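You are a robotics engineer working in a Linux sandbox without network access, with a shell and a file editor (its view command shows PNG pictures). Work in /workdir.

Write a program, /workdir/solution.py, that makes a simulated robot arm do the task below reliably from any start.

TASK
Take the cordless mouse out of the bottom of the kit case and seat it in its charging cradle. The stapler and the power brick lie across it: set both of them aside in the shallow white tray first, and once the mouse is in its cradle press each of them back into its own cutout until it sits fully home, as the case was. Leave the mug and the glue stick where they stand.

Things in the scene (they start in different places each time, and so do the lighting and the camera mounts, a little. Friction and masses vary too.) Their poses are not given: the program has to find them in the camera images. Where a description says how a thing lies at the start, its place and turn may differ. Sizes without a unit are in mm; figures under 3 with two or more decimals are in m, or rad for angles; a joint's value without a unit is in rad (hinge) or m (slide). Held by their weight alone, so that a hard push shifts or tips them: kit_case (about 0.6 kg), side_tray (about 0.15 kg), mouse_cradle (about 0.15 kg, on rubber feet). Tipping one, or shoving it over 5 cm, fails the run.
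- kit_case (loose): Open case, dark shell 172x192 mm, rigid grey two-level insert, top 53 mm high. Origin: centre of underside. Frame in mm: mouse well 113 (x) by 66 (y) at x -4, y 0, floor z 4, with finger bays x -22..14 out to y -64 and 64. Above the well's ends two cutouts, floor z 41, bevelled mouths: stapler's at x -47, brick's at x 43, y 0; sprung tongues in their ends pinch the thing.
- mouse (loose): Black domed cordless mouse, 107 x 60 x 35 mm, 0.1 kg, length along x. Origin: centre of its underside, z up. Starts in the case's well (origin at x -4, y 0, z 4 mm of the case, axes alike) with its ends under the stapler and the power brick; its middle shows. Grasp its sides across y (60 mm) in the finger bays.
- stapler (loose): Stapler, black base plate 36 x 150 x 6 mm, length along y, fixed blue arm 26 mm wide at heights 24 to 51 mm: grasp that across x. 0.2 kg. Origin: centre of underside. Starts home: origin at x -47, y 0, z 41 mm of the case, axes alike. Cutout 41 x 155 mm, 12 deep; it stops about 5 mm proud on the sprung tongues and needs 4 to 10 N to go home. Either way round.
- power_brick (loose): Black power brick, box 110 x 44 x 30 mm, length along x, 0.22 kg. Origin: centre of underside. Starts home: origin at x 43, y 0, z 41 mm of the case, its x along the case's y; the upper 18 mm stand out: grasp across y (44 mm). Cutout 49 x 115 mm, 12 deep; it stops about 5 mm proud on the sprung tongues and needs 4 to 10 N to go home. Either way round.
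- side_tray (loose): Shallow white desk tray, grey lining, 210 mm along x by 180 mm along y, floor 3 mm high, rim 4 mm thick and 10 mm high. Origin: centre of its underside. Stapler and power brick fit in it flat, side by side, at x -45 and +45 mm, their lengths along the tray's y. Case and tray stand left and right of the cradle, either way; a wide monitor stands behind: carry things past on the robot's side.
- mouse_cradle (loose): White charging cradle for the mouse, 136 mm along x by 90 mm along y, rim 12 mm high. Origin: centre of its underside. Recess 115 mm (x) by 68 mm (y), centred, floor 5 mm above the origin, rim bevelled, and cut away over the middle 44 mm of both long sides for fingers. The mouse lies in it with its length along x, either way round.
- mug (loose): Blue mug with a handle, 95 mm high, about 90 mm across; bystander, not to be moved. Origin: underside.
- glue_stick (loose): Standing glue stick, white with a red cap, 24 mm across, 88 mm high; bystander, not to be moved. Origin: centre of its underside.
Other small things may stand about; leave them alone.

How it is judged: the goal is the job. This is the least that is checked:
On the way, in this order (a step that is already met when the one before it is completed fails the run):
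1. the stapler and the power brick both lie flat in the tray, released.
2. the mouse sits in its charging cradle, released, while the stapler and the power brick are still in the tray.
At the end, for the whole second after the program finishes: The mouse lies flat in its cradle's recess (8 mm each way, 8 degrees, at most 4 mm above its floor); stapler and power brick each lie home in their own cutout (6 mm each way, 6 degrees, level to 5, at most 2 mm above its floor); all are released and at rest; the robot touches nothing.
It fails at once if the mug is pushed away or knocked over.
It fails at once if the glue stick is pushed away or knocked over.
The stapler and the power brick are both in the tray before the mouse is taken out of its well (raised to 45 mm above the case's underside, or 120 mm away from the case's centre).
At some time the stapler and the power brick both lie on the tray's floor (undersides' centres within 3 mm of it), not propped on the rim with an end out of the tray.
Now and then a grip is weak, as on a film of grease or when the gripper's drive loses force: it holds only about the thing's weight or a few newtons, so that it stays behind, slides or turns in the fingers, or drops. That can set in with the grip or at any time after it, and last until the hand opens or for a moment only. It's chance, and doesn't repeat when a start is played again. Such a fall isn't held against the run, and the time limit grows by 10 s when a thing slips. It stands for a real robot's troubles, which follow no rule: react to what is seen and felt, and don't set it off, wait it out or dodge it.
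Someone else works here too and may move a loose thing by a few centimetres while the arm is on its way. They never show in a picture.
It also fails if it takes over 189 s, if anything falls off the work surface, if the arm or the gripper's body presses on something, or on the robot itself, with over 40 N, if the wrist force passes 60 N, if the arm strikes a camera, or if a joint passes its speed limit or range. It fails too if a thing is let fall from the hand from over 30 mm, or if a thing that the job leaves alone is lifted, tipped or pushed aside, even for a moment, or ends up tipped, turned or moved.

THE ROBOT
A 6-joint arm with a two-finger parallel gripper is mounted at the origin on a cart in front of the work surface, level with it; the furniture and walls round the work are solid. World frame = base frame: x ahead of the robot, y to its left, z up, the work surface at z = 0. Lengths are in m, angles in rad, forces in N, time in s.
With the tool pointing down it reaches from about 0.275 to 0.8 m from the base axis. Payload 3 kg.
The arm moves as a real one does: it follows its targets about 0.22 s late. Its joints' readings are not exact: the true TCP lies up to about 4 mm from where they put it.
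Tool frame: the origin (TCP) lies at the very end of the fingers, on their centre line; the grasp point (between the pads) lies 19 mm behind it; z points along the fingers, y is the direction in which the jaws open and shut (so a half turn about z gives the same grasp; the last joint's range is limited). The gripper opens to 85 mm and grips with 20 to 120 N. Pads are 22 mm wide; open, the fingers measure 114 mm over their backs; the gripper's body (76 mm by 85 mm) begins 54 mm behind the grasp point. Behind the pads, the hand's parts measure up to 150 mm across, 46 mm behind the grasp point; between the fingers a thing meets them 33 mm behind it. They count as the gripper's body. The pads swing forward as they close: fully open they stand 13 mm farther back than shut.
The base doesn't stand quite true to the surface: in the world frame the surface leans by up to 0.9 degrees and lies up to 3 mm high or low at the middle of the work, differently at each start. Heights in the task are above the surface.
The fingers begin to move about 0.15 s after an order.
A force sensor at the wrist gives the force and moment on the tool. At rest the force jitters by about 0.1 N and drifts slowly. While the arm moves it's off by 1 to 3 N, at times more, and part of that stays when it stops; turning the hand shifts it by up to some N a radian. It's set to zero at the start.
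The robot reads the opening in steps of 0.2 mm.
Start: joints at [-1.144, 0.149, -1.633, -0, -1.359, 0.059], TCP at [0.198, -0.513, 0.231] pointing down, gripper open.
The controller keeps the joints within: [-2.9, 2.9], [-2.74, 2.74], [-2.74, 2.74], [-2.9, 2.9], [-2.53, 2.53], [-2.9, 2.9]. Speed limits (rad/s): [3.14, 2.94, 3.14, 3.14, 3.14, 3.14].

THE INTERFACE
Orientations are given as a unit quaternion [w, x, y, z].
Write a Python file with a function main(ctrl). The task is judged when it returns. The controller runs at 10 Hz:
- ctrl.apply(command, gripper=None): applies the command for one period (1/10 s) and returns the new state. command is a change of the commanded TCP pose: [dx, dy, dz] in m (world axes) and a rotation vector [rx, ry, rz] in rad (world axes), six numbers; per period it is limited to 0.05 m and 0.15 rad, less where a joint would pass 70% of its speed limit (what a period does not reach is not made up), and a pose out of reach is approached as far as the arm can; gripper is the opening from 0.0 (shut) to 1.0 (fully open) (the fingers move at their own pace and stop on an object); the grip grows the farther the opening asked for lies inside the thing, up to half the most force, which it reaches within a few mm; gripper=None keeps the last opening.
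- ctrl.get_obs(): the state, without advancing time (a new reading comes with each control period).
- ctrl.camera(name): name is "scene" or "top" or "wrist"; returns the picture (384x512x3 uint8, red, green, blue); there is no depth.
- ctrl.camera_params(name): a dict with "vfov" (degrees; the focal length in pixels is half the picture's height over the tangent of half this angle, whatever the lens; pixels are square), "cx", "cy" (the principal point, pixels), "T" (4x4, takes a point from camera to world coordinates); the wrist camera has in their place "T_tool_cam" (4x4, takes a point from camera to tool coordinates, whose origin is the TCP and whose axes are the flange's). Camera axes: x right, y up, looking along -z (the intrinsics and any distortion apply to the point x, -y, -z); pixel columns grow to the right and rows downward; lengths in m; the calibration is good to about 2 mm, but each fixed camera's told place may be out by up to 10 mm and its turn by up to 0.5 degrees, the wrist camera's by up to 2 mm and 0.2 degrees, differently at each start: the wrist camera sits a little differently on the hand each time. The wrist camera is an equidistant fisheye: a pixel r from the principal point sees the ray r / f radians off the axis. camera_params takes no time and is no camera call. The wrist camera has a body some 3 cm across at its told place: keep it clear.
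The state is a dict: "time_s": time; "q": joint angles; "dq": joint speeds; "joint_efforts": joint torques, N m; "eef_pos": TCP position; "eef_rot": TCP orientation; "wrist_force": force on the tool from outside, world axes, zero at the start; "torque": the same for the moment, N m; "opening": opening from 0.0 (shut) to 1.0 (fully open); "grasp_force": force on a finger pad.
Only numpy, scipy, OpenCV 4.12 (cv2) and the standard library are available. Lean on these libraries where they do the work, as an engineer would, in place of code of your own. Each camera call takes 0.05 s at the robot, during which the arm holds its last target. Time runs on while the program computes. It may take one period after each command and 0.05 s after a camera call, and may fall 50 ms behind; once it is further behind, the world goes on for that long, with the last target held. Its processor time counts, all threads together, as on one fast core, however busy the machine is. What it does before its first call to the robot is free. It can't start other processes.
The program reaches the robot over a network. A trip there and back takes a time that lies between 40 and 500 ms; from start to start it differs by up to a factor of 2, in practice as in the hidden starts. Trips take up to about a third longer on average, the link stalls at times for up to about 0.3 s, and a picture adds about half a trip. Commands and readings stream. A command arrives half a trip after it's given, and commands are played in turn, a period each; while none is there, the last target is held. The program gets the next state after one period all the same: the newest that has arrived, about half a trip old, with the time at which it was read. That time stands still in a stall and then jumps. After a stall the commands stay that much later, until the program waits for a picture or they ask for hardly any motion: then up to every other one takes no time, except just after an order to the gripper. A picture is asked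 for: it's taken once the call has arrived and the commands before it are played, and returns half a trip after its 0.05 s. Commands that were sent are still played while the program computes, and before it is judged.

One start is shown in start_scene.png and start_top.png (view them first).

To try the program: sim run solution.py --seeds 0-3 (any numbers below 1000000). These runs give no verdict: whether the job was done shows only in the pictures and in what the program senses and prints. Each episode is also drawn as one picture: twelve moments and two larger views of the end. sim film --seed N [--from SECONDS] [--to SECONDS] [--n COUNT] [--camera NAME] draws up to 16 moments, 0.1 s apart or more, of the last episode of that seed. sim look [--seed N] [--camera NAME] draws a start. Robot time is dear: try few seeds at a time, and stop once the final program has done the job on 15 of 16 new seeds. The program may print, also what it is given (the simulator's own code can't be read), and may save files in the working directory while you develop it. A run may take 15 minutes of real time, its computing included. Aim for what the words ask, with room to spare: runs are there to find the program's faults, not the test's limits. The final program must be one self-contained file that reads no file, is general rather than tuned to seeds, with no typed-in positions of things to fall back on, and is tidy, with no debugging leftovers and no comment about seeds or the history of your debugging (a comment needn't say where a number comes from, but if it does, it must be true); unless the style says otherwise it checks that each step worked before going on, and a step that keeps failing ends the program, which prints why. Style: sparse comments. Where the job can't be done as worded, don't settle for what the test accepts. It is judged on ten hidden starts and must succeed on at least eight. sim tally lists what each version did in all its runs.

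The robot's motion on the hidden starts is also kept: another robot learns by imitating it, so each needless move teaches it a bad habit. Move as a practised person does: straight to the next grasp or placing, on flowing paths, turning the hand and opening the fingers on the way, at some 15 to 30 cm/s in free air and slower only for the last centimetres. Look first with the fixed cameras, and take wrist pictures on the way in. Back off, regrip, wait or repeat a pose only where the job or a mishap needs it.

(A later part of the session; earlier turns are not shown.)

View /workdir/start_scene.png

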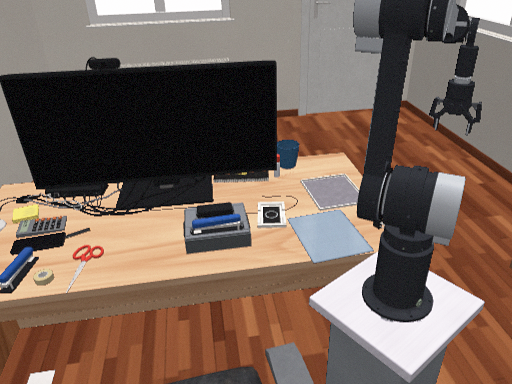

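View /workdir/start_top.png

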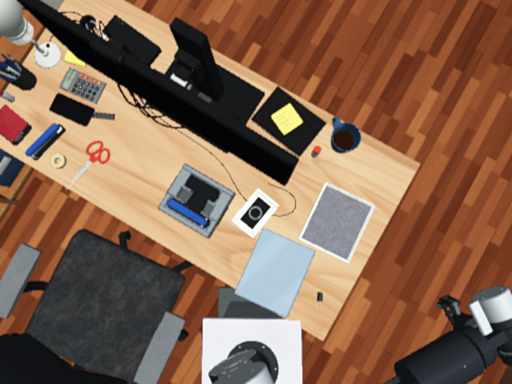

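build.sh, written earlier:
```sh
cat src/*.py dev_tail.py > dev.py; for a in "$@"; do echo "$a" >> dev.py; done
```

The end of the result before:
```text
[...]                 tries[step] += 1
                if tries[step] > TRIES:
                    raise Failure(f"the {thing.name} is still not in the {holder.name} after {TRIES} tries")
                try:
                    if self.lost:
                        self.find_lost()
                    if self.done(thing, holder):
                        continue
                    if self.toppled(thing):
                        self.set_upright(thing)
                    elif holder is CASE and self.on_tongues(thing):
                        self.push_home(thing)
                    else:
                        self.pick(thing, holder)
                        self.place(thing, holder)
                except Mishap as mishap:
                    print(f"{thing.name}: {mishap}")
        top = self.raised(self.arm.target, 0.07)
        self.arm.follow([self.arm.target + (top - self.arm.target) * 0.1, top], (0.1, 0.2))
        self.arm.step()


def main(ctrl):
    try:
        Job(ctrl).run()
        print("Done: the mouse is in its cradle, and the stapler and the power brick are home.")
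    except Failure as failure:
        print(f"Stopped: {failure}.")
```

```bash
cd /workdir; sh build.sh; sim run dev.py --seeds 17,35 2>&1 | grep -v ' grip \| home '
```

```text
seed 17: ran (61.75 s, 0.62 s of it while the program computed)
  peaks (forces smoothed over 0.04 s; joint_speed as a share of its limit): {'wrist_N': 18.85, 'joint_speed': 0.46}
  printed:
    4.0 p1 holder kit case [487.7 199.1 2.3 | -25.4 0.2 0.3] q0.82 d [9.2 -4.1 2.3 | 0.5 0.2 0.3]
    5.3 grasp stapler 23.3 9.830035837367177 [-1.509  1.024  5.677] [ 0.256 -0.155  1.303]
    8.9 p3 holder tray [527.0 -319.4 -3.0 | -28.8 0.0 0.3] q0.99 d [2.1 2.9 -3.0 | 0.3 0.0 0.3]
    8.9 p3 held stapler [484.2 -298.0 45.7 | -119.2 0.0 -0.2] q0.96 d [-0.2 -0.1 -0.0 | -0.1 0.0 -0.1]
    8.9 release [ 0.488 -0.298  0.019 -2.072 -0.004] 0.0 0.01 w 22.2 f 60
    11.0 gap 1.0
    11.3 p4 holder tray [527.2 -319.4 -3.3 | -28.8 -0.0 0.2] q0.99 d [0.2 0.0 -0.3 | 0.0 -0.0 -0.1]
    11.3 p4 thing stapler [487.2 -298.7 -0.7 | -119.0 0.5 -0.6] q0.98 d [1.1 -0.0 -0.4 | -0.2 0.3 -0.6]
    11.3 seat stapler [ 1.123 -0.02   0.    -0.23   0.657] True
    14.5 p5 holder kit case [486.9 199.3 3.5 | -25.4 0.1 0.2] q0.89 d [-0.9 -0.2 1.3 | 0.0 -0.0 -0.1]
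    15.9 grasp power brick 43.4 18.148967921733856 [-1.381 -2.412 11.446] [0.186 0.204 1.198]
    19.5 p7 holder tray [527.1 -319.0 -2.5 | -28.8 0.2 0.5] q0.99 d [-0.3 0.4 0.8 | -0.0 0.2 0.3]
    19.5 p7 held power brick [565.0 -340.9 62.5 | -118.7 -0.2 -0.2] q0.95 d [0.4 0.1 -0.4 | 0.1 -0.4 0.0]
    19.5 release [ 0.567 -0.34   0.013 -2.074 -0.014] 0.0 0.0 w 42.3 f 62
    21.5 gap 1.4
    21.8 p8 holder tray [527.4 -318.9 -2.4 | -28.8 0.1 0.6] q1.00 d [0.2 0.2 0.1 | 0.0 -0.0 0.1]
    21.8 p8 thing power brick [566.9 -340.9 0.9 | -118.9 0.4 -0.2] q0.99 d [0.2 0.2 0.5 | -0.1 -0.1 -0.0]
    21.8 seat power brick [ 0.226  0.174  0.494 -0.085  0.114] True
    25.8 p9 holder kit case [491.1 200.6 3.5 | -25.0 0.1 -0.0] q0.85 d [3.3 3.0 -0.0 | 0.4 -0.0 -0.2]
    27.4 grasp mouse 57.3 0.0 [-0.05  -0.059  0.011] [ 0.153 -0.137  1.06 ]
    32.1 p11 holder cradle [559.3 -100.6 0.1 | -14.6 0.0 -0.0] q0.97 d [-1.1 3.0 0.1 | -0.3 0.0 -0.0]
    32.1 p11 held mouse [498.2 -87.5 59.3 | 165.8 14.9 0.1] q0.75 d [0.6 0.4 -2.0 | 0.1 -1.1 -0.0]
    32.1 p11 heldsearch mouse [498.1 -87.5 59.3 | 165.6 13.5 0.0] q0.88 d [0.7 0.4 -1.9 | -0.1 -2.5 -0.0]
    32.1 release [ 0.562 -0.101  0.014  2.888 -0.48 ] 16.0 5.12 w 52.4 f 60
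    36.4 gap 2.5
    36.7 p12 holder cradle [559.4 -99.7 -0.3 | -14.0 0.1 0.3] q0.81 d [-0.2 0.8 -0.3 | 0.7 0.0 0.3]
    36.7 p12 thing mouse [559.5 -100.3 5.6 | 165.3 -1.1 -0.2] q0.86 d [-0.2 0.5 0.9 | -0.7 -1.0 0.0]
    36.7 seat mouse [ 0.244 -0.513  0.89  -0.724  1.011] True
    40.0 p14 holder tray [529.2 -315.1 -2.5 | -28.8 0.2 0.4] q1.00 d [-0.2 4.2 -0.1 | -0.0 0.1 -0.2]
    40.0 p14 thing power brick [568.1 -337.0 1.0 | -118.9 0.5 -0.4] q1.00 d [0.2 -0.6 0.2 | -0.0 0.3 -0.1]
    41.6 grasp power brick 43.6 5.332607477903366 [ 2.164 -1.859  6.423] [ 0.131 -0.613  1.212]
    45.5 p15 holder kit case [490.0 203.3 2.7 | -25.0 0.0 0.2] q0.85 d [-2.2 1.9 -0.8 | -0.0 -0.1 0.2]
    45.5 p15 held power brick [528.0 180.6 88.4 | -115.0 -0.0 -0.2] q1.00 d [-0.7 -0.3 -1.4 | 0.1 0.1 -0.0]
    45.5 release [0.529 0.184 0.058 1.133 0.003] 0.0 0.0 w 42.3 f 62
    47.9 gap 1.3
    48.2 p16 holder kit case [490.0 203.4 3.1 | -25.0 -0.0 0.1] q0.69 d [-0.0 0.2 0.3 | -0.0 -0.0 -0.1]
    48.2 p16 thing power brick [529.5 185.0 44.9 | -115.1 0.7 0.2] q0.95 d [-0.1 0.6 0.8 | -0.1 0.5 0.2]
    48.2 seat power brick [-0.131  0.551  0.844 -0.062  0.555] True
    51.4 p17 holder tray [529.4 -315.3 -2.8 | -28.8 0.1 0.2] q0.98 d [0.2 -0.1 -0.3 | -0.0 -0.1 -0.1]
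    51.4 p17 thing stapler [488.3 -295.0 -1.4 | -118.9 0.5 -0.4] q0.95 d [0.9 -0.7 -1.4 | 0.1 -0.0 0.4]
    52.8 grasp stapler 23.6 13.50381821175688 [-0.074  1.567  4.894] [ 0.406 -0.094  1.125]
    56.5 p19 holder kit case [488.2 203.5 3.4 | -25.2 0.1 0.3] q0.84 d [-1.7 -0.7 0.3 | -0.2 0.1 0.2]
    56.5 p19 held stapler [447.4 222.8 92.5 | -114.9 -0.0 -0.0] q0.95 d [0.3 -0.4 0.2 | 0.1 -0.3 -0.1]
    56.5 release [0.446 0.223 0.063 1.128 0.011] 0.0 0.01 w 22.4 f 59
    59.1 gap 1.6
    59.4 p20 holder kit case [487.9 204.0 3.1 | -25.3 -0.0 0.4] q0.85 d [-0.5 0.3 -0.3 | -0.0 -0.1 0.1]
    59.4 p20 thing stapler [445.4 223.7 45.1 | -115.1 0.0 0.1] q0.91 d [-0.1 0.1 1.0 | 0.2 -0.4 0.0]
    59.4 seat stapler [-0.052  0.121  0.991  0.167  0.399] True
    Done: the mouse is in its cradle, and the stapler and the power brick are home.
    d/run_9f02fee7.pkl
seed 35: ran (67.8 s, 0.57 s of it while the program computed)
  peaks (forces smoothed over 0.04 s; joint_speed as a share of its limit): {'wrist_N': 26.01, 'joint_speed': 0.45}; upsets: ['side_tray was moved 22 mm at 1.8 s']
  printed:
    4.2 p1 holder kit case [586.3 186.3 -0.7 | -14.2 0.0 0.1] q0.83 d [-1.0 0.4 -0.7 | 0.1 0.0 0.1]
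    5.5 grasp stapler 24.0 0.01678098280535778 [-0.339 -0.129 -0.023] [ 0.283 -0.185  1.26 ]
    8.7 p2 holder tray [524.2 -249.8 -3.3 | -20.1 0.1 0.2] q1.00 d [11.7 -15.9 -3.3 | 0.2 0.1 0.2]
    8.7 p2 held stapler [474.8 -213.8 48.9 | -110.2 -0.3 -0.1] q0.94 d [0.0 -0.7 -0.9 | 0.0 -0.2 -0.0]
    8.7 release [ 0.483 -0.234  0.021 -1.922 -0.129] 0.0 0.0 w 22.4 f 60
    10.9 gap 0.5
    11.2 p3 holder tray [524.4 -249.5 -3.6 | -20.1 0.0 0.1] q0.99 d [0.0 0.4 -0.2 | -0.0 -0.1 -0.1]
    11.2 p3 thing stapler [482.8 -235.1 -0.8 | -110.1 -0.2 -0.2] q0.97 d [0.8 0.9 -0.3 | -0.0 -0.4 -0.2]
    11.2 seat stapler [ 0.771  0.916  0.    -0.012  0.433] True
    14.4 p5 holder kit case [585.3 186.7 -0.4 | -14.2 0.2 0.1] q0.88 d [-1.0 0.2 0.3 | -0.0 0.2 -0.0]
    16.1 grasp power brick 43.6 5.126380920410156 [-6.329 -0.579  7.363] [ 0.433 -1.009  1.278]
    19.4 p6 holder tray [524.6 -249.3 -2.8 | -20.1 0.1 0.3] q0.95 d [0.1 0.3 0.8 | -0.0 0.1 0.1]
    19.4 p6 held power brick [563.9 -261.0 67.5 | -110.1 0.6 -0.1] q0.97 d [-0.6 -0.5 -1.0 | -0.1 0.3 0.0]
    19.4 release [ 0.568 -0.264  0.015 -1.921 -0.122] 0.0 0.0 w 42.3 f 63
    21.5 gap 0.2
    21.8 p7 holder tray [524.2 -249.3 -3.2 | -20.1 0.1 0.3] q0.99 d [-0.4 -0.2 -0.4 | 0.0 -0.0 0.0]
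    21.8 p7 thing power brick [566.6 -265.6 0.4 | -110.1 0.4 -0.1] q1.00 d [0.7 0.4 0.7 | 0.0 0.1 0.0]
    21.8 seat power brick [0.729 0.388 0.69  0.017 0.091] True
    25.6 p8 holder kit case [585.2 185.7 -0.0 | -13.9 0.1 0.0] q0.99 d [0.1 -1.0 0.4 | 0.3 -0.1 -0.0]
    27.3 grasp mouse 57.5 10.322485597862396 [-1.361 -0.782  9.501] [0.042 0.129 1.143]
    31.8 p9 holder cradle [587.8 -69.3 -2.3 | -13.0 -0.0 0.0] q0.95 d [-0.1 13.2 -2.3 | 1.2 -0.0 0.0]
    31.8 p9 held mouse [515.7 -62.2 76.3 | 165.1 27.8 -0.1] q0.84 d [1.0 -0.6 -0.9 | -0.4 -0.6 -0.0]
    31.8 release [ 0.588 -0.07   0.008  2.92  -0.429] 24.0 11.37 w 54.7 f 63
    36.2 gap 3.7
    36.5 p10 holder cradle [586.3 -68.9 -0.7 | -13.1 0.2 0.0] q0.88 d [-1.5 0.1 1.7 | -0.0 0.2 0.0]
    36.5 p10 thing mouse [588.6 -69.2 4.8 | 167.2 -1.2 0.1] q0.85 d [-2.3 -0.2 0.5 | 0.3 -1.0 0.2]
    36.5 seat mouse [2.254 0.174 0.505 0.284 0.963] True
    39.9 p11 holder tray [524.6 -250.6 -2.9 | -20.1 0.2 0.2] q0.99 d [0.8 -1.1 0.3 | 0.0 0.1 -0.1]
    39.9 p11 thing power brick [566.7 -266.9 -0.1 | -110.1 -0.0 -0.3] q1.00 d [0.0 -0.2 -0.6 | -0.0 -0.3 -0.1]
    41.3 grasp power brick 44.1 1.8022385984659195 [-4.227  1.481  3.521] [-0.151 -1.079  1.258]
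    45.1 p12 holder kit case [586.4 185.7 -0.6 | -14.0 0.0 0.1] q0.85 d [1.2 0.3 -0.6 | -0.0 -0.0 0.1]
    45.1 p12 held power brick [624.6 174.1 85.6 | -103.8 -0.1 -0.2] q1.00 d [-1.2 0.3 -1.4 | 0.1 -0.1 -0.0]
    45.1 release [0.628 0.175 0.056 1.325 0.126] 0.0 0.0 w 42.3 f 62
    48.6 gap -2.5
    48.9 p13 holder kit case [586.4 186.0 -0.4 | -13.9 0.0 0.1] q0.83 d [-0.1 0.3 0.3 | 0.0 -0.0 -0.0]
    48.9 p13 thing power brick [628.9 175.8 43.1 | -103.8 1.6 0.4] q0.95 d [-0.3 0.7 2.5 | 0.1 1.5 0.4]
    48.9 seat power brick [-0.347  0.671  2.508  0.134  1.552] True
    52.0 p14 holder tray [524.7 -250.8 -3.7 | -20.1 0.3 -0.0] q0.98 d [0.2 -0.1 -0.8 | 0.0 0.1 -0.2]
    52.0 p14 thing stapler [482.5 -237.0 -2.5 | -109.8 -0.2 -0.2] q0.97 d [0.8 -0.4 -1.8 | 0.3 0.1 0.3]
    53.4 grasp stapler 24.0 0.21102662984048948 [-0.051  0.777  0.055] [ 0.254 -0.381  1.179]
    57.1 p15 holder kit case [584.7 185.0 0.0 | -14.2 0.1 0.2] q0.82 d [-1.4 -1.4 0.4 | -0.2 0.1 0.1]
    57.1 p15 held stapler [538.8 194.6 93.3 | -103.7 0.2 -0.4] q0.85 d [-0.3 -0.3 -1.5 | 0.2 0.2 -0.3]
    57.1 release [0.539 0.196 0.062 1.32  0.001] 0.0 0.01 w 22.4 f 59
    60.5 gap -inf
    60.8 p16 holder kit case [585.0 185.7 -0.6 | -14.3 0.0 0.2] q0.85 d [0.0 0.7 -0.6 | -0.1 -0.1 -0.1]
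    60.8 p16 thing stapler [538.9 197.6 42.3 | -104.4 2.0 0.4] q0.89 d [-0.3 -0.5 1.9 | -0.1 1.9 0.4]
    60.8 seat stapler [-0.269 -0.543  1.869 -0.146  1.922] False
    62.2 p17 holder kit case [585.4 185.6 -0.2 | -14.2 0.1 0.3] q0.87 d [0.4 -0.0 0.4 | 0.1 0.1 0.2]
    62.2 p17 thing stapler [538.7 197.3 42.5 | -104.4 1.5 0.2] q0.96 d [0.1 -0.6 -0.3 | -0.1 -0.7 -0.0]
    64.9 pushgap -0.6
    65.3 p18 holder kit case [585.2 185.7 -0.4 | -14.3 0.1 0.2] q0.86 d [-0.2 0.0 -0.2 | -0.0 0.0 -0.1]
    65.3 p18 thing stapler [538.8 196.6 40.1 | -104.5 -0.0 0.0] q0.96 d [0.9 0.5 -0.6 | 0.0 -1.4 -0.2]
    65.3 seat stapler [ 0.657 -0.669  0.    -0.204  0.276] True
    Done: the mouse is in its cradle, and the stapler and the power brick are home.
    d/run_98126933.pkl
seed 17 drawn, picture: /workdir/pics/film_15_17.png
seed 35 drawn, picture: /workdir/pics/film_15_35.png
2 run
```

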